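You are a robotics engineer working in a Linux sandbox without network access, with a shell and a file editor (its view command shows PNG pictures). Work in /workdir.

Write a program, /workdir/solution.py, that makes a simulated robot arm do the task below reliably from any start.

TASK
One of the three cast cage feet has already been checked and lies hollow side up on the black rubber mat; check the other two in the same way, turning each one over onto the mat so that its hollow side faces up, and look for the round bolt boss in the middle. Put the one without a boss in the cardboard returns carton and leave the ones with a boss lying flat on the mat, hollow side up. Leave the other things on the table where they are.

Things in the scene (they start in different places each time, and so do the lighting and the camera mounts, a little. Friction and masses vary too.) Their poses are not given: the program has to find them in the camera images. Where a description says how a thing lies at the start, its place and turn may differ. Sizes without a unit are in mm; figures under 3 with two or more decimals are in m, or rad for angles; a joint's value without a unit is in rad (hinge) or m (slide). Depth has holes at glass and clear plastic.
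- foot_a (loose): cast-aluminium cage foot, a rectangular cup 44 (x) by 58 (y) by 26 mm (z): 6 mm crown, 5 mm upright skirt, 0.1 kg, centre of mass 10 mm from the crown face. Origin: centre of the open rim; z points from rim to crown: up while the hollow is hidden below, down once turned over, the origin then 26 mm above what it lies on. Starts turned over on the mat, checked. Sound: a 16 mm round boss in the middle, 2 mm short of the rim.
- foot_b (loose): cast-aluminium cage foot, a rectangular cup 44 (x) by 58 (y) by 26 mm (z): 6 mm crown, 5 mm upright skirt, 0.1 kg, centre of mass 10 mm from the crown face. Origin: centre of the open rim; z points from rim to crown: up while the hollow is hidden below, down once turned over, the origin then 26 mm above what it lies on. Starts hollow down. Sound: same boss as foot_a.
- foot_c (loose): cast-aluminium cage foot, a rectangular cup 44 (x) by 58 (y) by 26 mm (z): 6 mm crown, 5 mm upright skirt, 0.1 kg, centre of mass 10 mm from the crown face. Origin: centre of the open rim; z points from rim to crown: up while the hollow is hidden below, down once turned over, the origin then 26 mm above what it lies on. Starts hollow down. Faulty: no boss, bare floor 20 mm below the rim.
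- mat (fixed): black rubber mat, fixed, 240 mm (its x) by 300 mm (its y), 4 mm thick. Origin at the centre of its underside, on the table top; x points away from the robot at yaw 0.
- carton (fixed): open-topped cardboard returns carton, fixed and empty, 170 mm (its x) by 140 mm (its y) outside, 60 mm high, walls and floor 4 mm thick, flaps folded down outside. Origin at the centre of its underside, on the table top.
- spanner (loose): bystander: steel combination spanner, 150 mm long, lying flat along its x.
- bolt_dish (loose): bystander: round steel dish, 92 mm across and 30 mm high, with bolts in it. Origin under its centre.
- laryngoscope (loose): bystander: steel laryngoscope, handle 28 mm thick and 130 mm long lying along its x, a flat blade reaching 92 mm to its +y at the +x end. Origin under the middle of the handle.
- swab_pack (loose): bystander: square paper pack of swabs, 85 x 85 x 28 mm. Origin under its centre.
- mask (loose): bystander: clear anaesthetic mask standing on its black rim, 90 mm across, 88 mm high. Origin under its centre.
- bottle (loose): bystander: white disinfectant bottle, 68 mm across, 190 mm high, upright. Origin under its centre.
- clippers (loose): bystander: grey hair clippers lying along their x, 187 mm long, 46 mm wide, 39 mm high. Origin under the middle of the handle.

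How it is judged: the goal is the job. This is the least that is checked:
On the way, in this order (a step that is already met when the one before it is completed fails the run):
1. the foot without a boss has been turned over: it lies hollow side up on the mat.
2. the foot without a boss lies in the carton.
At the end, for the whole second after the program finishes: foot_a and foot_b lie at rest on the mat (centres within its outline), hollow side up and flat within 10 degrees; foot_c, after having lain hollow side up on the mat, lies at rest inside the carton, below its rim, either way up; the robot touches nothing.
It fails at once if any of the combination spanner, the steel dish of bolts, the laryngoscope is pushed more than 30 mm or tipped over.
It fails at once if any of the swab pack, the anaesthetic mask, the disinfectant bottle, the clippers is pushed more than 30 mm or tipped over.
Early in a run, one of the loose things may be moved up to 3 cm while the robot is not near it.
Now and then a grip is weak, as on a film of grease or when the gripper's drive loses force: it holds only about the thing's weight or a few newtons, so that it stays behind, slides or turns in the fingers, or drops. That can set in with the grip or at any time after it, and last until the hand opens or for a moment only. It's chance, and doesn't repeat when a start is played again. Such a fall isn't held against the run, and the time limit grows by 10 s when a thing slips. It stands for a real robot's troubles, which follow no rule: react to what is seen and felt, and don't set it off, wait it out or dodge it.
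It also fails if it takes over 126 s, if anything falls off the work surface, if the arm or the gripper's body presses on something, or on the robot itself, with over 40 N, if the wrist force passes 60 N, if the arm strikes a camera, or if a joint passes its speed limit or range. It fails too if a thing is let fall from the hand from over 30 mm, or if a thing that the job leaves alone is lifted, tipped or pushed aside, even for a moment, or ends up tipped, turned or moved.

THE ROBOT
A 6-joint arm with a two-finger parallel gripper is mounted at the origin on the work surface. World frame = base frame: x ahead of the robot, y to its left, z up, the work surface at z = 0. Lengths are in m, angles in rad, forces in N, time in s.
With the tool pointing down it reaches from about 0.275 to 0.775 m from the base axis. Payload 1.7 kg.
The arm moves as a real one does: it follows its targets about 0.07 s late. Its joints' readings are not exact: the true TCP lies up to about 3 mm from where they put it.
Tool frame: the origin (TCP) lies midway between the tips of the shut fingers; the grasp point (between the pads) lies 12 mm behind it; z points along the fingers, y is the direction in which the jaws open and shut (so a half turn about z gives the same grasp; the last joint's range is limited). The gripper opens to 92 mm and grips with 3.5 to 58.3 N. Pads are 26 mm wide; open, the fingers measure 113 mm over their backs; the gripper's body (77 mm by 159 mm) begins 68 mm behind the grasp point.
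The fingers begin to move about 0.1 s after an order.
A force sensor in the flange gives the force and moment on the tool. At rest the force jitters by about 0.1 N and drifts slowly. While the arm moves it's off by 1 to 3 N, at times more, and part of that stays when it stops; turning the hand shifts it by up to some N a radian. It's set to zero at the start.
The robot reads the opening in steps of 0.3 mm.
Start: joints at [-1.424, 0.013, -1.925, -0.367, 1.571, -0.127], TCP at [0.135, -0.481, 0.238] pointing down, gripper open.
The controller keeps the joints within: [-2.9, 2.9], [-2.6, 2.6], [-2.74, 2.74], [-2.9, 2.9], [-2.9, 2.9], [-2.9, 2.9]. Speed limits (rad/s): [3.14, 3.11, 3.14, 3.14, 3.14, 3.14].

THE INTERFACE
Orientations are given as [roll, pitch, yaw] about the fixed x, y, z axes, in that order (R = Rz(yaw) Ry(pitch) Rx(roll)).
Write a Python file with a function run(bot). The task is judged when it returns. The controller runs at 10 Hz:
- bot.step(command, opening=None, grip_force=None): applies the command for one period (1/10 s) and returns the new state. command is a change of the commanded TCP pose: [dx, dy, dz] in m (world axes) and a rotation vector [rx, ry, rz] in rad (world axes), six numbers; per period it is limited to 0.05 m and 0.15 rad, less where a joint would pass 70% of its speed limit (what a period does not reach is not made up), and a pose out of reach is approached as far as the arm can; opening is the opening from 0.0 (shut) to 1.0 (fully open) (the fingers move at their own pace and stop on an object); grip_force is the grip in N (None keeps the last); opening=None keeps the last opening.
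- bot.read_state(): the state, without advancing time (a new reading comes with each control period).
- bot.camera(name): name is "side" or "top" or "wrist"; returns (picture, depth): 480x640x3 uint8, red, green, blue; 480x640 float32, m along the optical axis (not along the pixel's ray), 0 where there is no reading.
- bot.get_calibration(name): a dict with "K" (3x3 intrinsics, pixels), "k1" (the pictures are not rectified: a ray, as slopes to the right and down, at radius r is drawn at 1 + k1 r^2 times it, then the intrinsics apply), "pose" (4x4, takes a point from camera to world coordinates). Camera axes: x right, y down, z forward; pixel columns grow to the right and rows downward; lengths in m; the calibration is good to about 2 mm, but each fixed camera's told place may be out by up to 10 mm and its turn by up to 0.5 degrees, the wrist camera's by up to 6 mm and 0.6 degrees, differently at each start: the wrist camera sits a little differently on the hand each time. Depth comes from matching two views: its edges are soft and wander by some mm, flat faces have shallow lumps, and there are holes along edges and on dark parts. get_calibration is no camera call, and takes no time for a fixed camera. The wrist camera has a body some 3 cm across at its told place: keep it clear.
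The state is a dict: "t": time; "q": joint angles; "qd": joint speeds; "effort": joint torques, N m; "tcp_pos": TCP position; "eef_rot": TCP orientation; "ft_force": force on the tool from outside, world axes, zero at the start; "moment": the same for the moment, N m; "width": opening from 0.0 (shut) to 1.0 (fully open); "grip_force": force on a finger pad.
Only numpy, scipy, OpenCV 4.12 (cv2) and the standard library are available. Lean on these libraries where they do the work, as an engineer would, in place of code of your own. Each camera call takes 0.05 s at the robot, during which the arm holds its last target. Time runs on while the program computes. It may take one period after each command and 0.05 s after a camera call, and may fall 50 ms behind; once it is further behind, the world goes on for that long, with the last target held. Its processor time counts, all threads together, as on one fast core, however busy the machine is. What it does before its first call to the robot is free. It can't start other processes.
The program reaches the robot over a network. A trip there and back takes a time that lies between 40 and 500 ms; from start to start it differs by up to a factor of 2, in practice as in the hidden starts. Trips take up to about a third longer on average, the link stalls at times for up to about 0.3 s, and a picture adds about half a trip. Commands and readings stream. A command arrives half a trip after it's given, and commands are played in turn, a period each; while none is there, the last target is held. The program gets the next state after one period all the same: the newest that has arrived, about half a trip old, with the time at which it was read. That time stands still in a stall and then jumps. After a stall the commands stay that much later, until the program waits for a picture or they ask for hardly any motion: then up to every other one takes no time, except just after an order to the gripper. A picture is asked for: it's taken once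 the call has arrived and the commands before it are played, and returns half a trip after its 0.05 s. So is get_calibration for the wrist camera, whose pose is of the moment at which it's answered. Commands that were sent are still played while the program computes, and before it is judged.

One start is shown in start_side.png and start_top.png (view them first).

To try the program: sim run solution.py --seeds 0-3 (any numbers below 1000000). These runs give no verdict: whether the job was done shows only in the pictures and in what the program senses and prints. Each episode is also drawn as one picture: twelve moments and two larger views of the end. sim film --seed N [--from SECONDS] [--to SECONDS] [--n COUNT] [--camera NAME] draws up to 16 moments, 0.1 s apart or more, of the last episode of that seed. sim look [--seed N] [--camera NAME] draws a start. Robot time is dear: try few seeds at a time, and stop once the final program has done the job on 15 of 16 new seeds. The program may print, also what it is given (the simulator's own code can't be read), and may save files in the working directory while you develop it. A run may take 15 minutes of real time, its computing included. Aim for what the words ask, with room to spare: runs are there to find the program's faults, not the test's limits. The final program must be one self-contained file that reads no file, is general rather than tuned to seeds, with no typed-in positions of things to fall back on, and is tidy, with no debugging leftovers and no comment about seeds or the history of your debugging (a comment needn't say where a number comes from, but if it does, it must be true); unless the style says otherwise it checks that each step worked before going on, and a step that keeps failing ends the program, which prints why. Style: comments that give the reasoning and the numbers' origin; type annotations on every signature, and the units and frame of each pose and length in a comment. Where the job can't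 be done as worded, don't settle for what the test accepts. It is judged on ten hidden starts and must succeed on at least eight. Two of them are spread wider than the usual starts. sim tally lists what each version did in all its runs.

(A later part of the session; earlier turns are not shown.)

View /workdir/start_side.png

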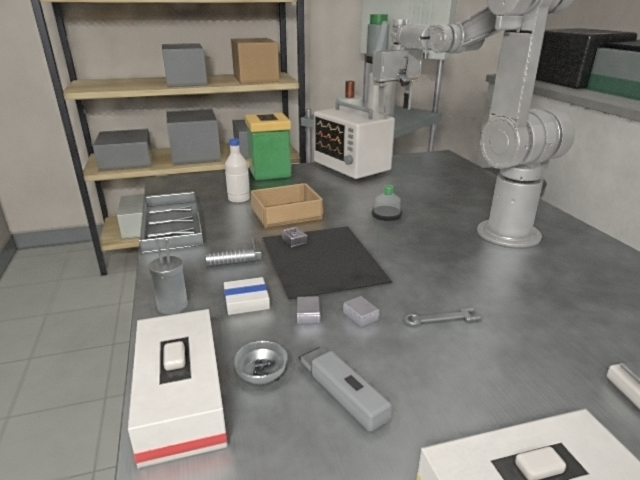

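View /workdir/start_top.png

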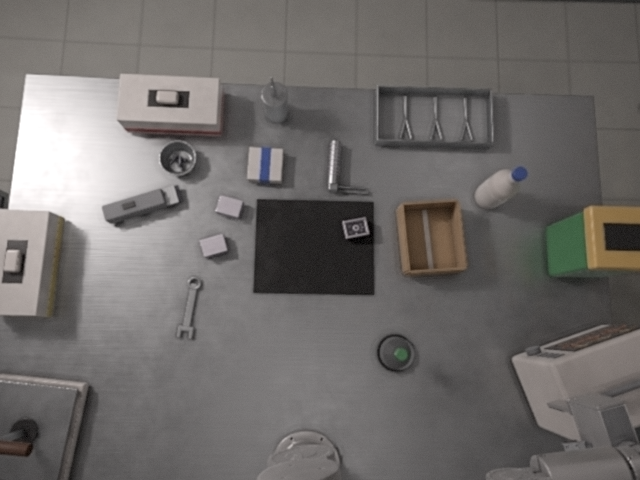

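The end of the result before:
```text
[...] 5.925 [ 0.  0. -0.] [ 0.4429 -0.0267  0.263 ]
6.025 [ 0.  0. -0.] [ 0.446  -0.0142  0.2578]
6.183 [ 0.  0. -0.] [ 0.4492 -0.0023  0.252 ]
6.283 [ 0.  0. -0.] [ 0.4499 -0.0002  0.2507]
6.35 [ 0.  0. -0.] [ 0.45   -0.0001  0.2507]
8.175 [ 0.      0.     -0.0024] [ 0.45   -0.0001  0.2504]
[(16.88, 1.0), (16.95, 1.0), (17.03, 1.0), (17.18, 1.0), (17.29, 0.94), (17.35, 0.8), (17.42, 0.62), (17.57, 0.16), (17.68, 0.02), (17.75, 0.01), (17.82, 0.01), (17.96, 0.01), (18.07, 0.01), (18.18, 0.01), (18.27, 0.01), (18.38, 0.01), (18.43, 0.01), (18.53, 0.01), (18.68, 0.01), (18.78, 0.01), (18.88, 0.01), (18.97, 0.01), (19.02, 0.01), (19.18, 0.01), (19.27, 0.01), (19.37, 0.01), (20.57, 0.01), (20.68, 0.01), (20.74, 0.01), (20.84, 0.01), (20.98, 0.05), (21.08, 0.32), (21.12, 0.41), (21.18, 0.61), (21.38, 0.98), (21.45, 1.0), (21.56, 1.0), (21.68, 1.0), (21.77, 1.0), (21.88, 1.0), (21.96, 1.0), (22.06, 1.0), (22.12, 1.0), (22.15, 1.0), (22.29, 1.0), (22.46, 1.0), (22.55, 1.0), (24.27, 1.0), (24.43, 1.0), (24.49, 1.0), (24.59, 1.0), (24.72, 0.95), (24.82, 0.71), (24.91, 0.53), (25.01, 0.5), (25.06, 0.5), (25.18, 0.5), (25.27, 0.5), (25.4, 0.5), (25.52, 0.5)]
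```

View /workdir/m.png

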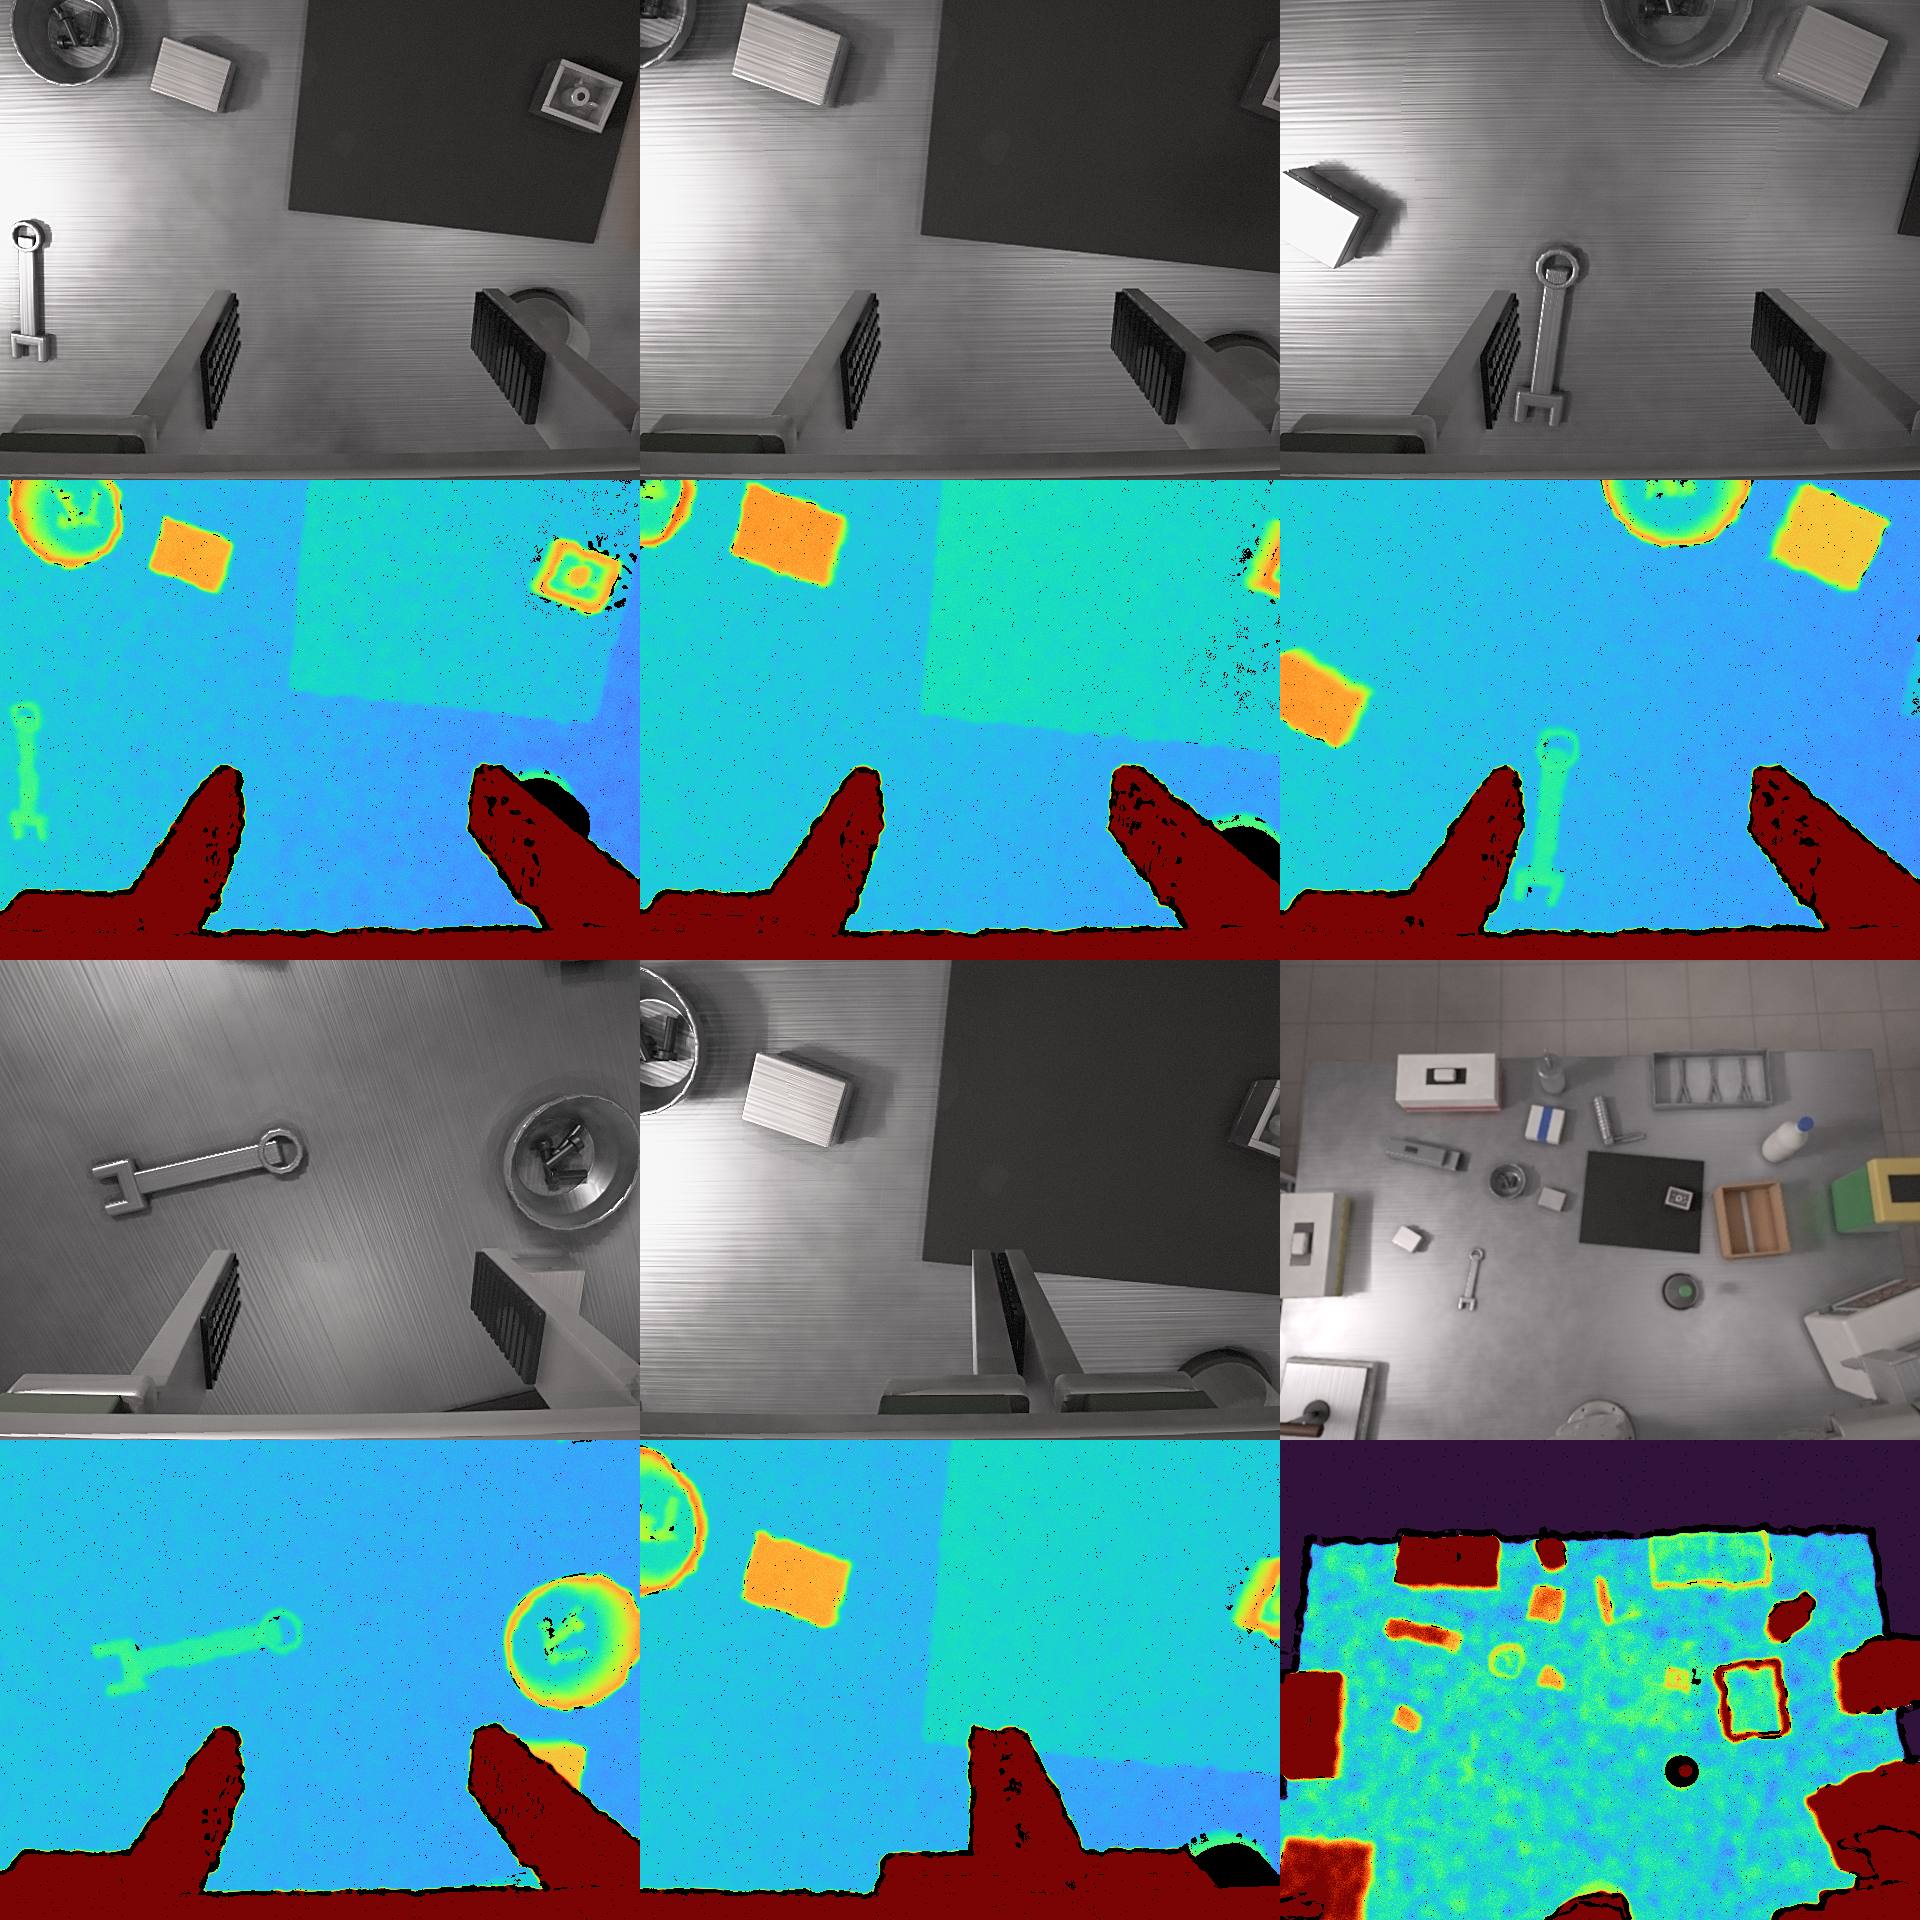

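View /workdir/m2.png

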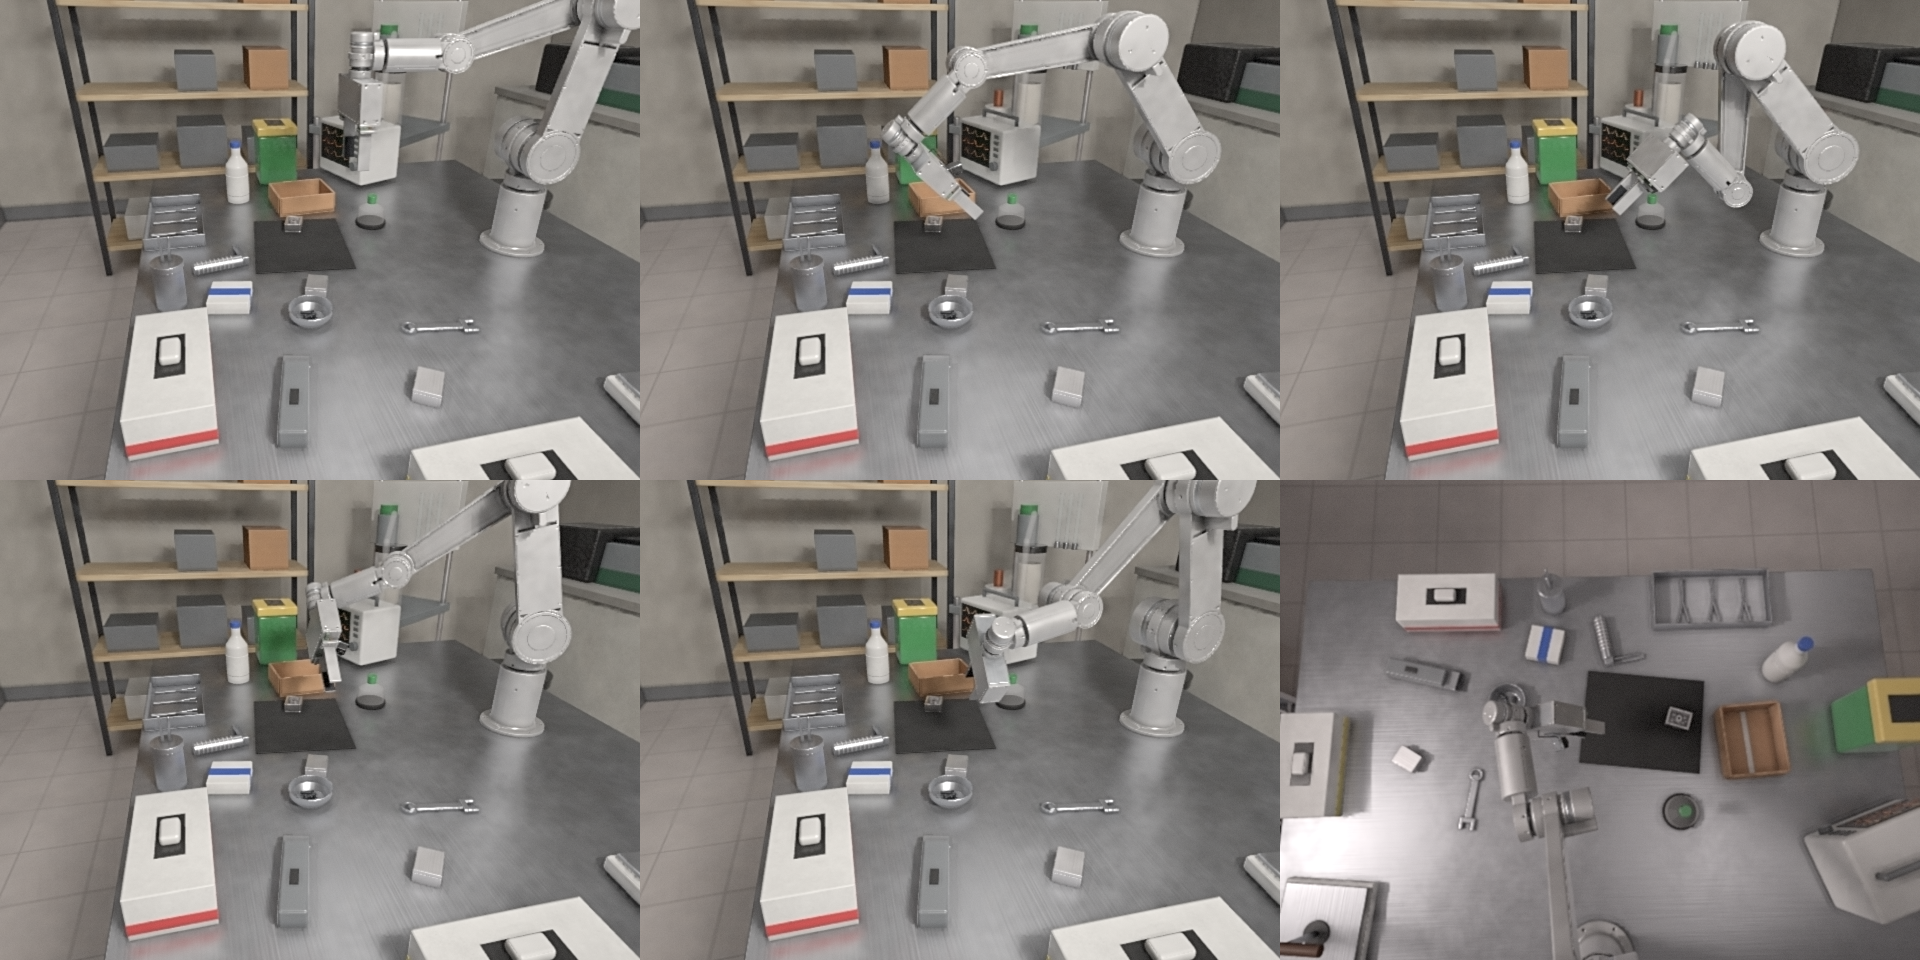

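```bash
cd /workdir; cat > ex2.py <<'E'
import numpy as np, pickle, os
def run(bot):
    P=[]
    for n in ('top','wrist'):
        im,d=bot.camera(n); t=bot.read_state()['t']; c=bot.get_calibration(n); P.append((n,im,d,c,bot.read_state())); print(t,end=' ')
    k=len([f for f in os.listdir('d') if f.startswith('s')])
    pickle.dump(P,open('d/s%d.pkl'%int(c['K'][0,0]*1e4),'wb'))
E
sim run ex2.py --seeds 1-12 | grep -v -e peaks -e drawn -e printed; ls d
cat > an2.py <<'E'
import pickle,numpy as np,cv2,glob
from scipy.spatial.transform import Rotation as Ro
def cloud(p,tool=False):
    n,im,d,c,s=p;K=c['K'];v,u=np.mgrid[:480,:640]
    r=cv2.undistortPoints(np.float32(np.c_[u.ravel(),v.ravel()])[:,None],K,np.array([c['k1'],0,0,0]))[:,0]
    x=np.c_[r,np.ones(len(r))]*d.reshape(-1,1);A=c['pose']
    if tool:
        T=np.eye(4);T[:3,:3]=Ro.from_euler('xyz',s['eef_rot']).as_matrix();T[:3,3]=s['tcp_pos'];A=np.linalg.inv(T)@A;print(A[:3,3].round(4),Ro.from_matrix(A[:3,:3]).as_euler('xyz',degrees=True).round(2))
    return (x@A[:3,:3].T+A[:3,3])[d.ravel()>0]
if __name__=='__main__':
  rows=[]
  for f in sorted(glob.glob('d/s*.pkl'))[:4]:
    P=pickle.load(open(f,'rb'));X=cloud(P[1],True)*1000;X=X[(X[:,2]<15)]
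    row=[]
    for a,b,c in ((0,2,1),(1,2,0),(1,0,2)):
        im=np.full((480,640,3),255,np.uint8)
        for g in range(-100,101,10):
            cv2.line(im,(320+4*g,0),(320+4*g,480),(200,200,200) if g else (0,0,0));y=(400 if b==2 else 240)+4*g;cv2.line(im,(0,y),(640,y),(200,200,200) if g else (0,0,0))
        u=(320+4*X[:,a]).astype(int);v=((400 if b==2 else 240)+4*X[:,b]).astype(int);k=(u>=0)&(u<640)&(v>=0)&(v<480)
        col=cv2.applyColorMap(np.uint8(np.clip(128+X[:,c]*(2 if c else 6),0,255))[:,None],cv2.COLORMAP_TURBO)[:,0]
        im[v[k],u[k]]=col[k];row.append(im)
    rows.append(np.hstack(row))
  cv2.imwrite('m.png',np.vstack(rows))
E
python3 an2.py
```

View /workdir/m.png

```text
seed 1: ran (2.46 s)
    0.3167 0.7 
seed 2: ran (2.19 s)
    0.2833 0.6 
seed 3: ran (2.6 s)
    0.3667 0.8167 
seed 4: ran (2.85 s)
    0.3583 1.0333 
seed 5: ran (2.48 s)
    0.4167 0.8417 
seed 6: ran (2.31 s)
    0.2417 0.6667 
seed 7: ran (2.28 s)
    0.2833 0.65 
seed 8: ran (2.67 s)
    0.3667 0.875 
seed 9: ran (2.34 s)
    0.3083 0.7083 
seed 10: ran (2.26 s)
    0.25 0.625 
seed 11: ran (2.48 s)
    0.3583 0.7417 
seed 12: ran (2.48 s)
    0.275 0.7833 
12 run
ex1.pkl
s4403610.pkl
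[ 0.07   -0.0144 -0.1631] [-1.469e+01 -5.000e-02  9.001e+01]
```

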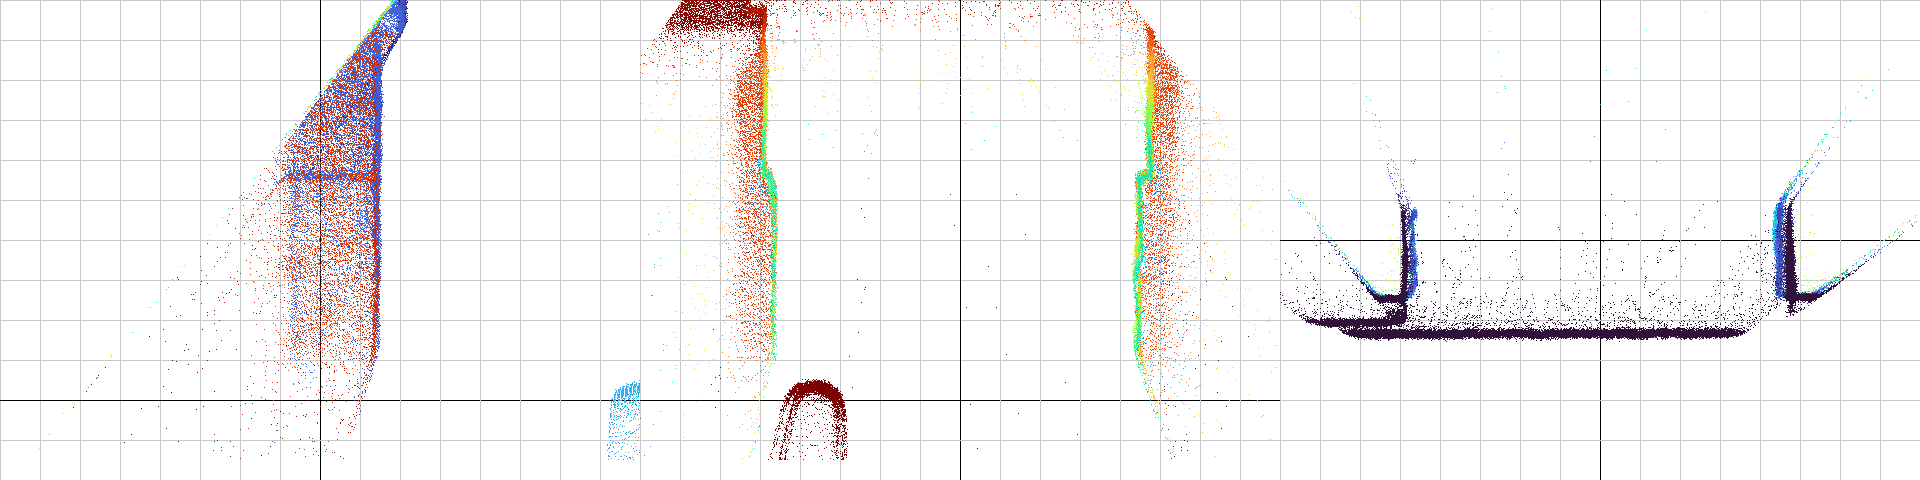

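```bash
cd /workdir; rm d/s*.pkl; sed -i "s/int(c\['K'\]\[0,0\]\*1e4)/int(abs(P[0][3]['pose'][0,3])*1e7)/" ex2.py; sim run ex2.py --seeds 1-12 | grep -c ran; ls -tr d; i=1; for f in $(ls -tr d/s*.pkl); do mv $f d/s$(printf %02d $i).pkl; i=$((i+1)); done
cat > an3.py <<'E'
from an2 import *
np.set_printoptions(precision=2,suppress=True,linewidth=150)
out=[]
for f in sorted(glob.glob('d/s*.pkl')):
    P=pickle.load(open(f,'rb'));X=cloud(P[1],True)*1000;x,y,z=X.T
    def mode(v):
        h,e=np.histogram(v,np.arange(v.min(),v.max()+1,.25));h=np.convolve(h,np.ones(5),'same');m=e[h.argmax()]
        for _ in range(3):m=v[abs(v-m)<1.2].mean()
        return m
    k=(z>-45)&(z<-20)&(abs(y)>35)&(abs(y)<65)&(abs(x)<30)
    xl,xr=mode(x[k&(y<0)]),mode(x[k&(y>0)]);fx=(xl+xr)/2
    k2=k&(x<fx-3)&(x>fx-20)
    yl,yr=mode(y[k2&(y<0)]),mode(y[k2&(y>0)])
    k3=(z>-70)&(z<-42)&(x<fx-3)&(x>fx-20)&(y>yr+.8)&(y<yr+2)
    W=cloud(P[1]);W=W[abs(W[:,2])<.015]
    A=np.c_[W[:,:2]-P[1][3]['pose'][:2,3],np.ones(len(W))];k=np.ones(len(W),bool)
    for _ in range(4):c=np.linalg.lstsq(A[k],W[k,2],rcond=None)[0];k=abs(A@c-W[:,2])<.002
    r=[xl,xr,yl,yr,(yl+yr)/2,yr-yl,mode(z[k3]),*(c*1000)];out.append(r);print(f,np.array(r))
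print(np.mean(out,0),np.std(out,0))
E
python3 an3.py | grep -v '^\[ 0.07'; python3 an2.py
```

View /workdir/m.png

```text
12
ex1.pkl
s3043436.pkl
s2894076.pkl
s3169079.pkl
s2912840.pkl
s2851983.pkl
s3014378.pkl
s3268357.pkl
s3233490.pkl
s3043828.pkl
s3285945.pkl
s2962648.pkl
s3089649.pkl
d/s01.pkl [  7.68   6.93 -45.95  46.45   0.25  92.39 -50.94  -1.98  -4.95   3.16]
d/s02.pkl [  9.36   9.65 -50.19  41.2   -4.5   91.39 -52.61   3.96  -0.24   6.34]
d/s03.pkl [ 12.43  12.02 -46.15  45.68  -0.24  91.84 -53.83   6.31   0.15   7.1 ]
d/s04.pkl [ 13.    13.44 -46.26  45.75  -0.25  92.   -47.16   3.58  -0.06   0.4 ]
d/s05.pkl [ 11.5   11.68 -48.01  43.89  -2.06  91.91 -52.79  -1.06   1.66   4.35]
d/s06.pkl [ 15.82  15.36 -45.1   46.8    0.85  91.9  -48.55   1.74  -4.     0.49]
d/s07.pkl [ 11.72  11.71 -44.63  47.42   1.4   92.05 -55.97   4.79   0.28   8.89]
d/s08.pkl [ 11.05   9.72 -48.43  43.22  -2.6   91.65 -53.5   -3.03  -3.21   6.32]
d/s09.pkl [ 12.04  11.47 -43.92  48.05   2.07  91.98 -53.13   2.56 -10.04   5.45]
d/s10.pkl [  8.38   8.46 -50.2   41.89  -4.16  92.1  -48.21   7.27  -1.9    1.19]
d/s11.pkl [  7.34   6.77 -44.49  46.95   1.23  91.44 -49.87  -6.21  -4.27   1.91]
d/s12.pkl [ 14.36  13.86 -46.49  44.69  -0.9   91.18 -55.77   7.02  -0.8   11.09]
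[ 11.22  10.92 -46.65  45.17  -0.74  91.82 -51.86   2.08  -2.28   4.72] [2.51 2.58 2.04 2.11 2.07 0.33 2.78 4.12 3.09 3.28]
[ 0.07   -0.0144 -0.1631] [-1.469e+01 -5.000e-02  9.001e+01]
[ 0.07   -0.0144 -0.1632] [-1.469e+01 -5.000e-02  9.001e+01]
[ 0.07   -0.0144 -0.1631] [-1.469e+01 -5.000e-02  9.001e+01]
[ 0.07   -0.0144 -0.1632] [-1.469e+01 -5.000e-02  9.001e+01]
```

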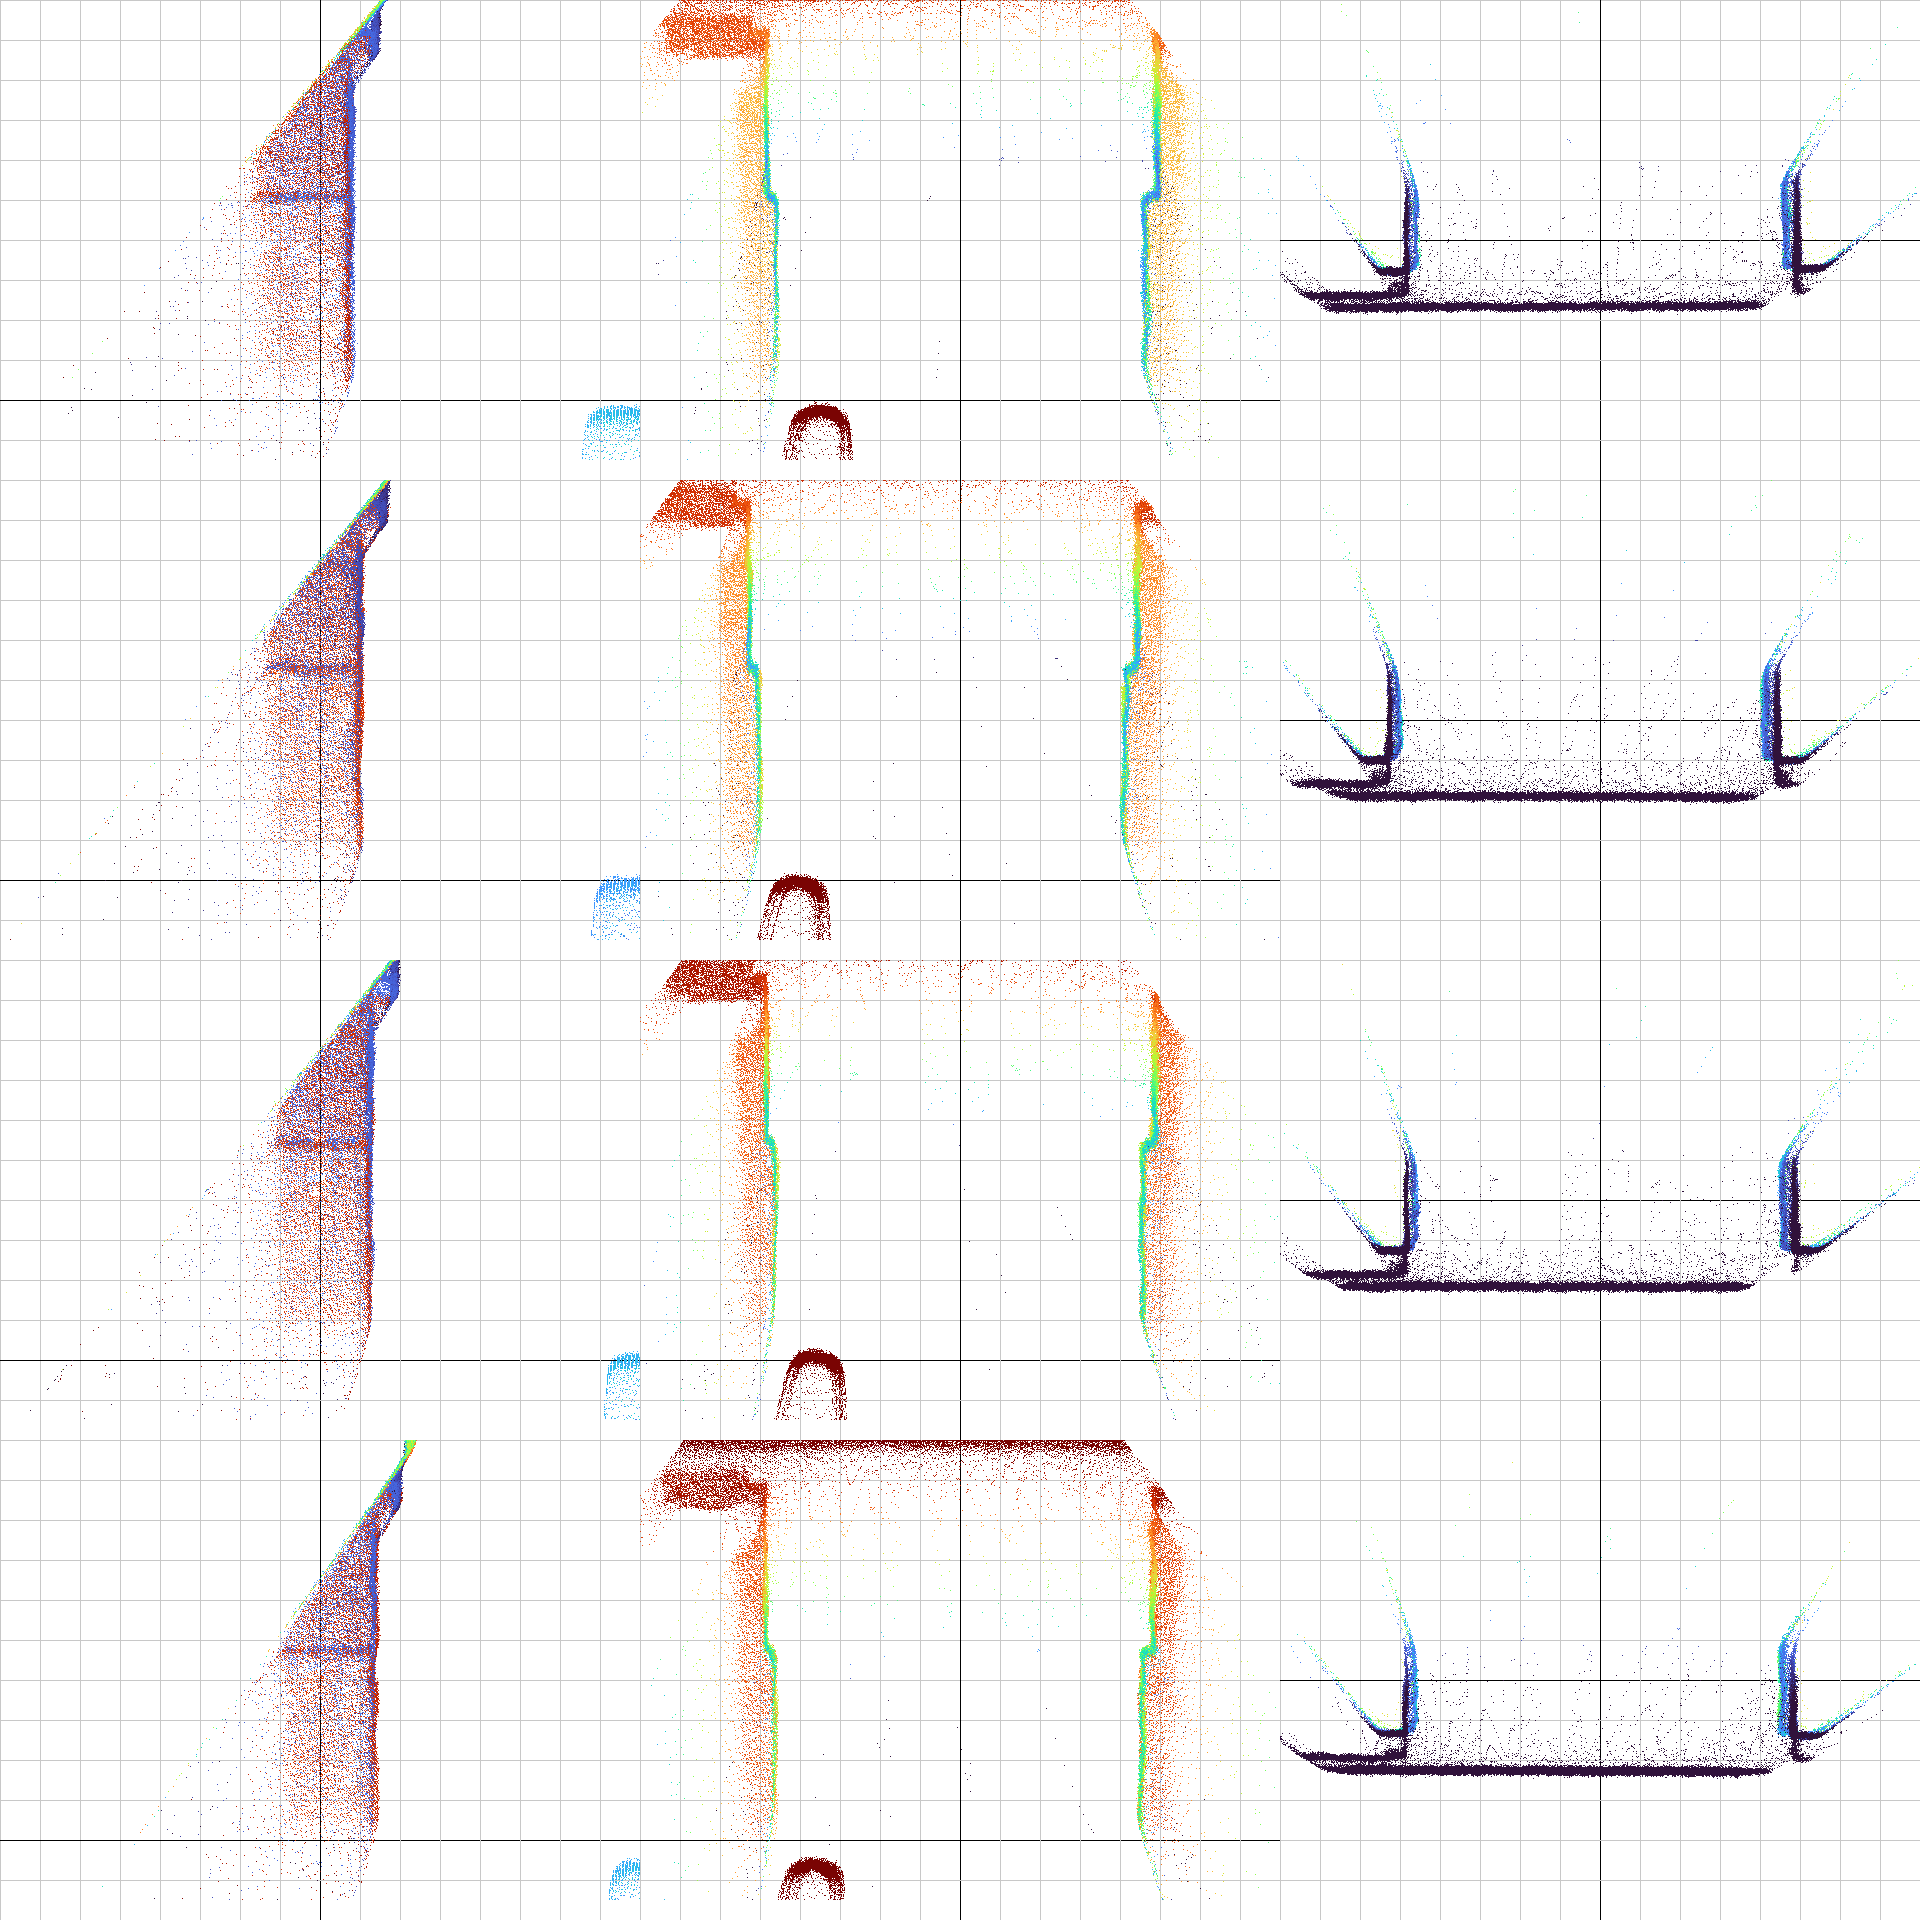

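```bash
cd /workdir; cat > an4.py <<'E'
from an2 import *
np.set_printoptions(precision=3,suppress=True,linewidth=150)
out=[]
for f in sorted(glob.glob('d/s*.pkl')):
    P=pickle.load(open(f,'rb'));n,im,d,c,s=P[0];W=cloud(P[0]);
    A=np.c_[W[:,:2],np.ones(len(W))];k=abs(W[:,2])<.03
    for t in (.015,.008,.006,.006):cf=np.linalg.lstsq(A[k],W[k,2],rcond=None)[0];k=abs(A@cf-W[:,2])<t
    z=np.zeros(d.shape,np.float32);z[d>0]=W[:,2]-A@cf;print(cf,(W[:,2]-A@cf)[k].std())
    v=cv2.applyColorMap(np.uint8(np.clip((cv2.medianBlur(z,3)+.01)/.08,0,1)*255),cv2.COLORMAP_TURBO);v[d==0]=0
    out.append(np.vstack([im[80:400,:,::-1],v[80:400]]))
cv2.imwrite('m.png',np.vstack([np.hstack(out[k:k+3]) for k in (3,6,9)]))
E
python3 an4.py
```

View /workdir/m.png

```text
[0.005 0.001 0.008] 0.002774634926875088
[-0.001  0.007  0.003] 0.0027610089467267557
[-0.    -0.006  0.009] 0.0027707315301213286
[-0.002  0.001  0.002] 0.0027772146462546137
[ 0.007 -0.001 -0.002] 0.0027435288876892696
[ 0.001  0.    -0.003] 0.002762250572405907
[ 0.002 -0.007  0.004] 0.002745278809500097
[ 0.001 -0.001  0.005] 0.0027468959840836046
[ 0.002 -0.001  0.001] 0.002796332858871326
[-0.001  0.006 -0.003] 0.0028190024736226517
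[-0.004 -0.001  0.002] 0.002796702948947797
[ 0.005  0.005 -0.004] 0.002768020430857213
```

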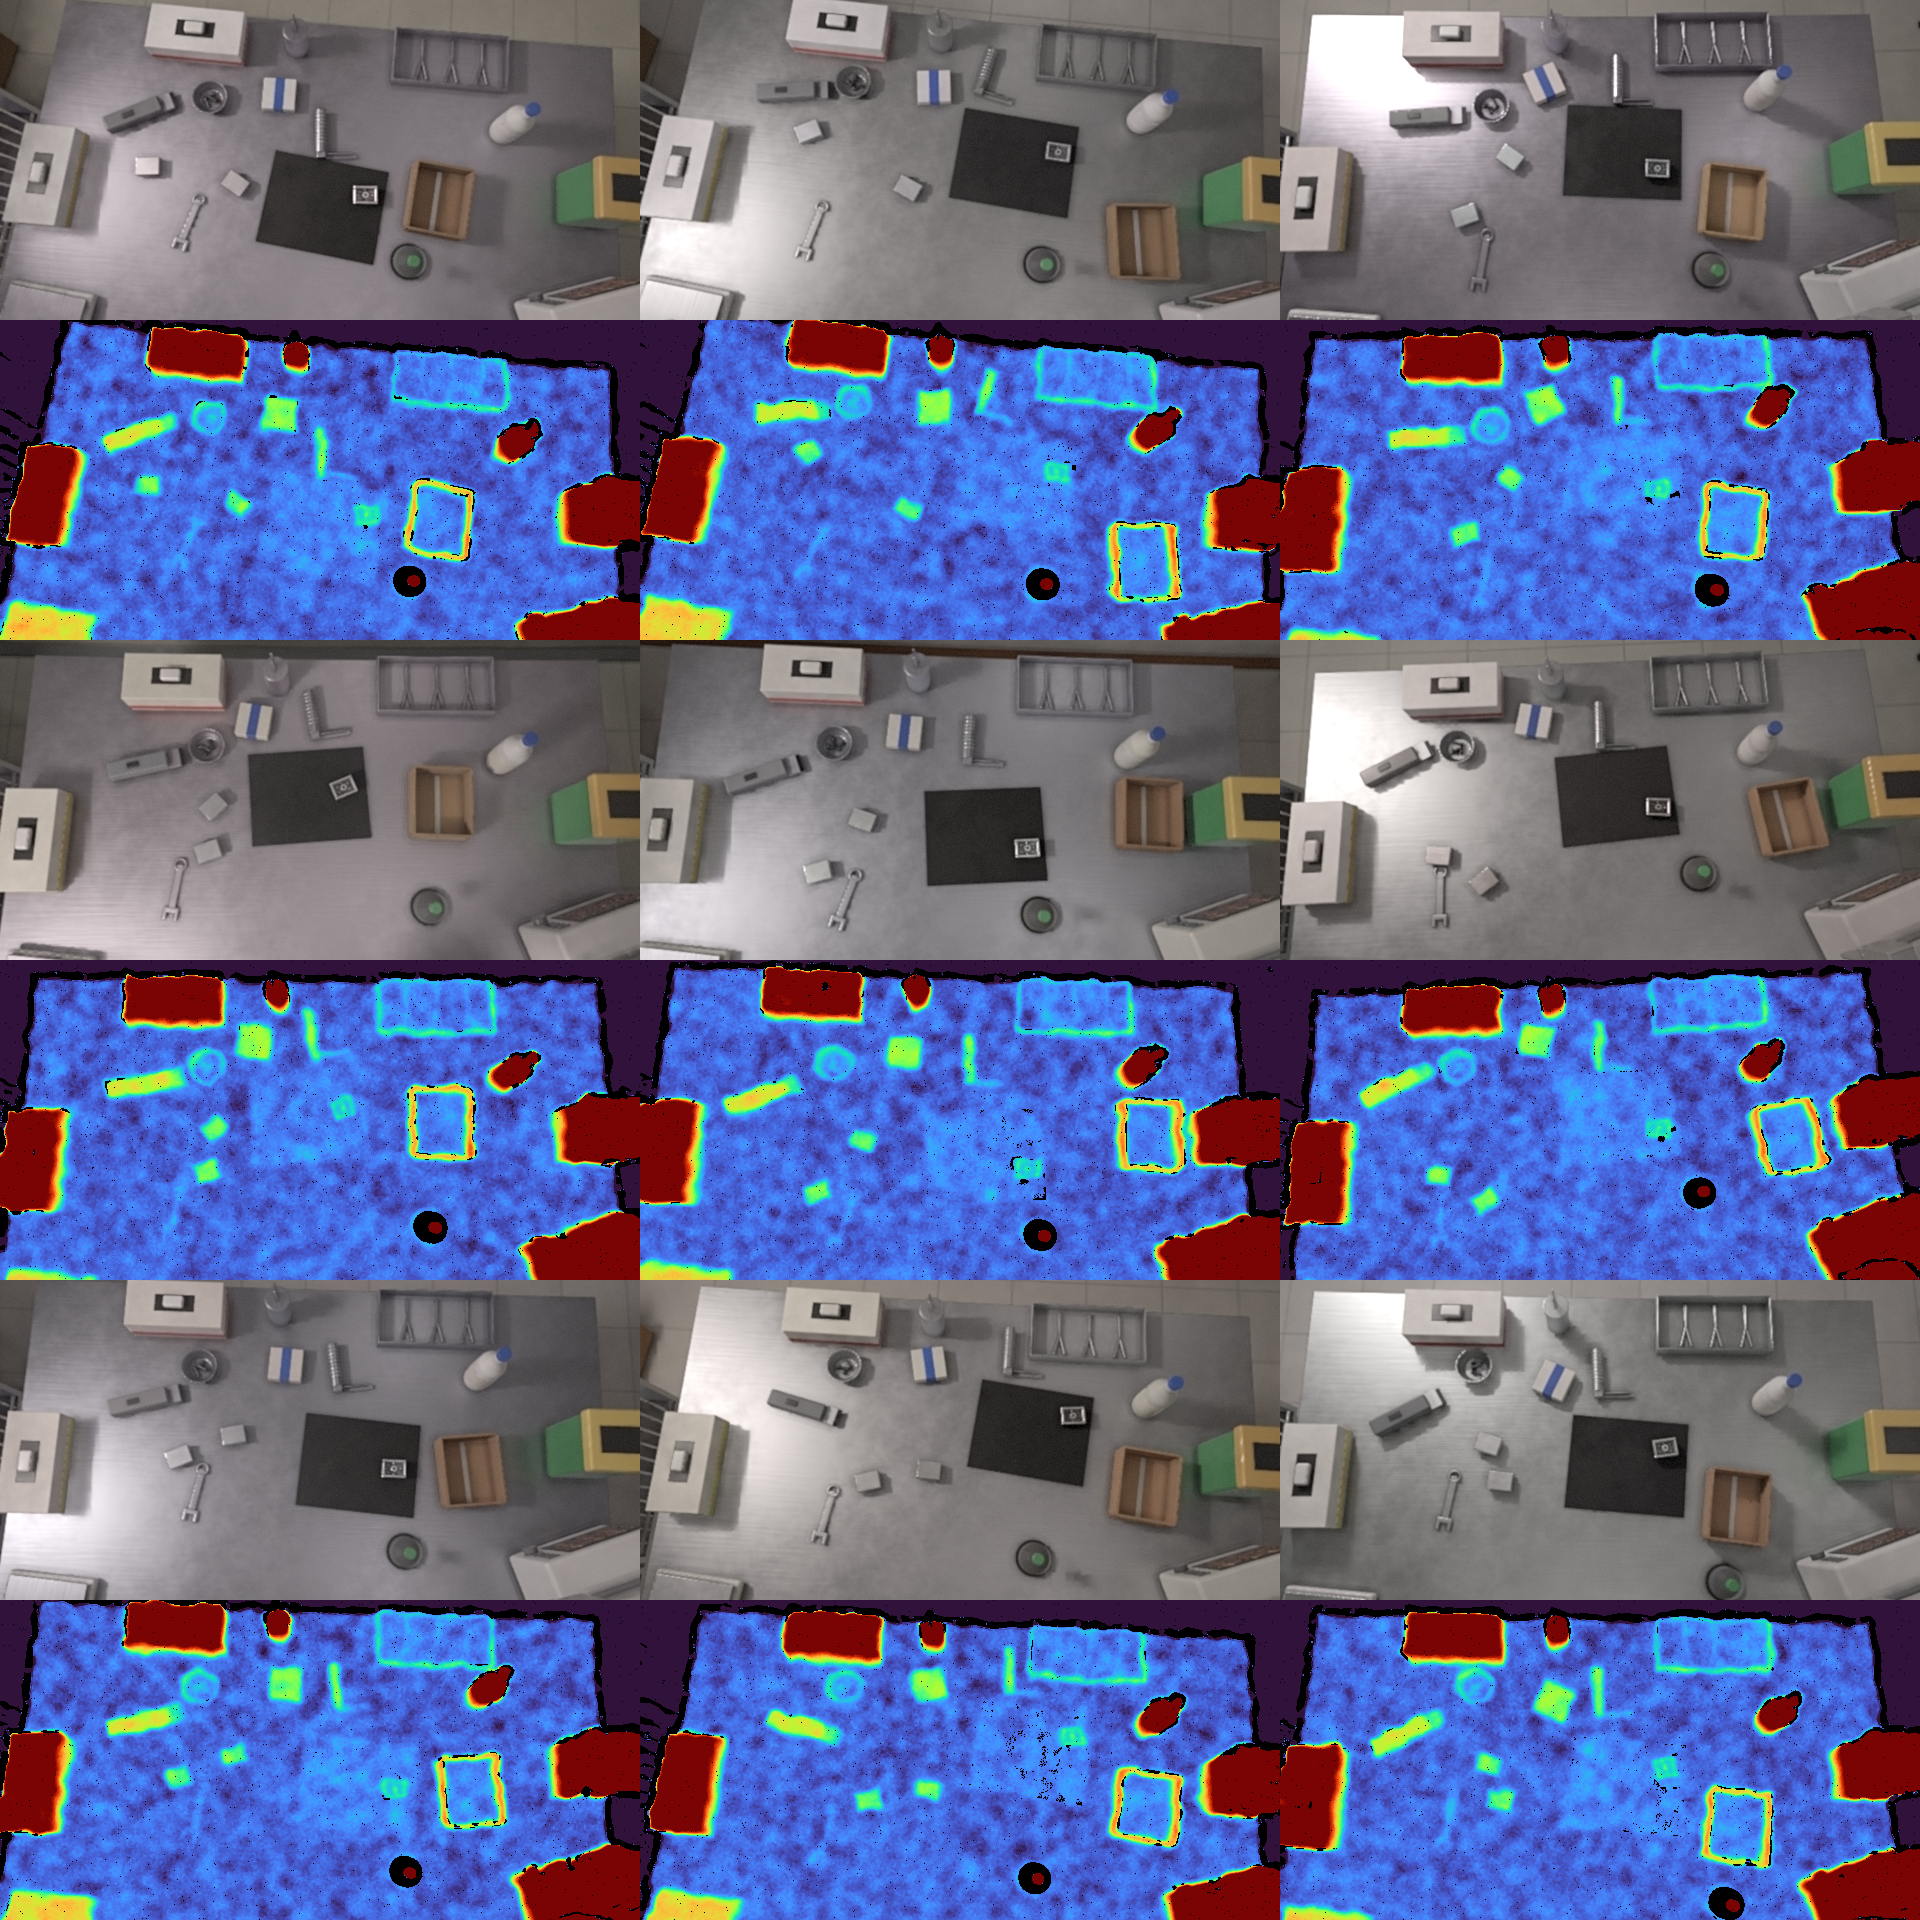

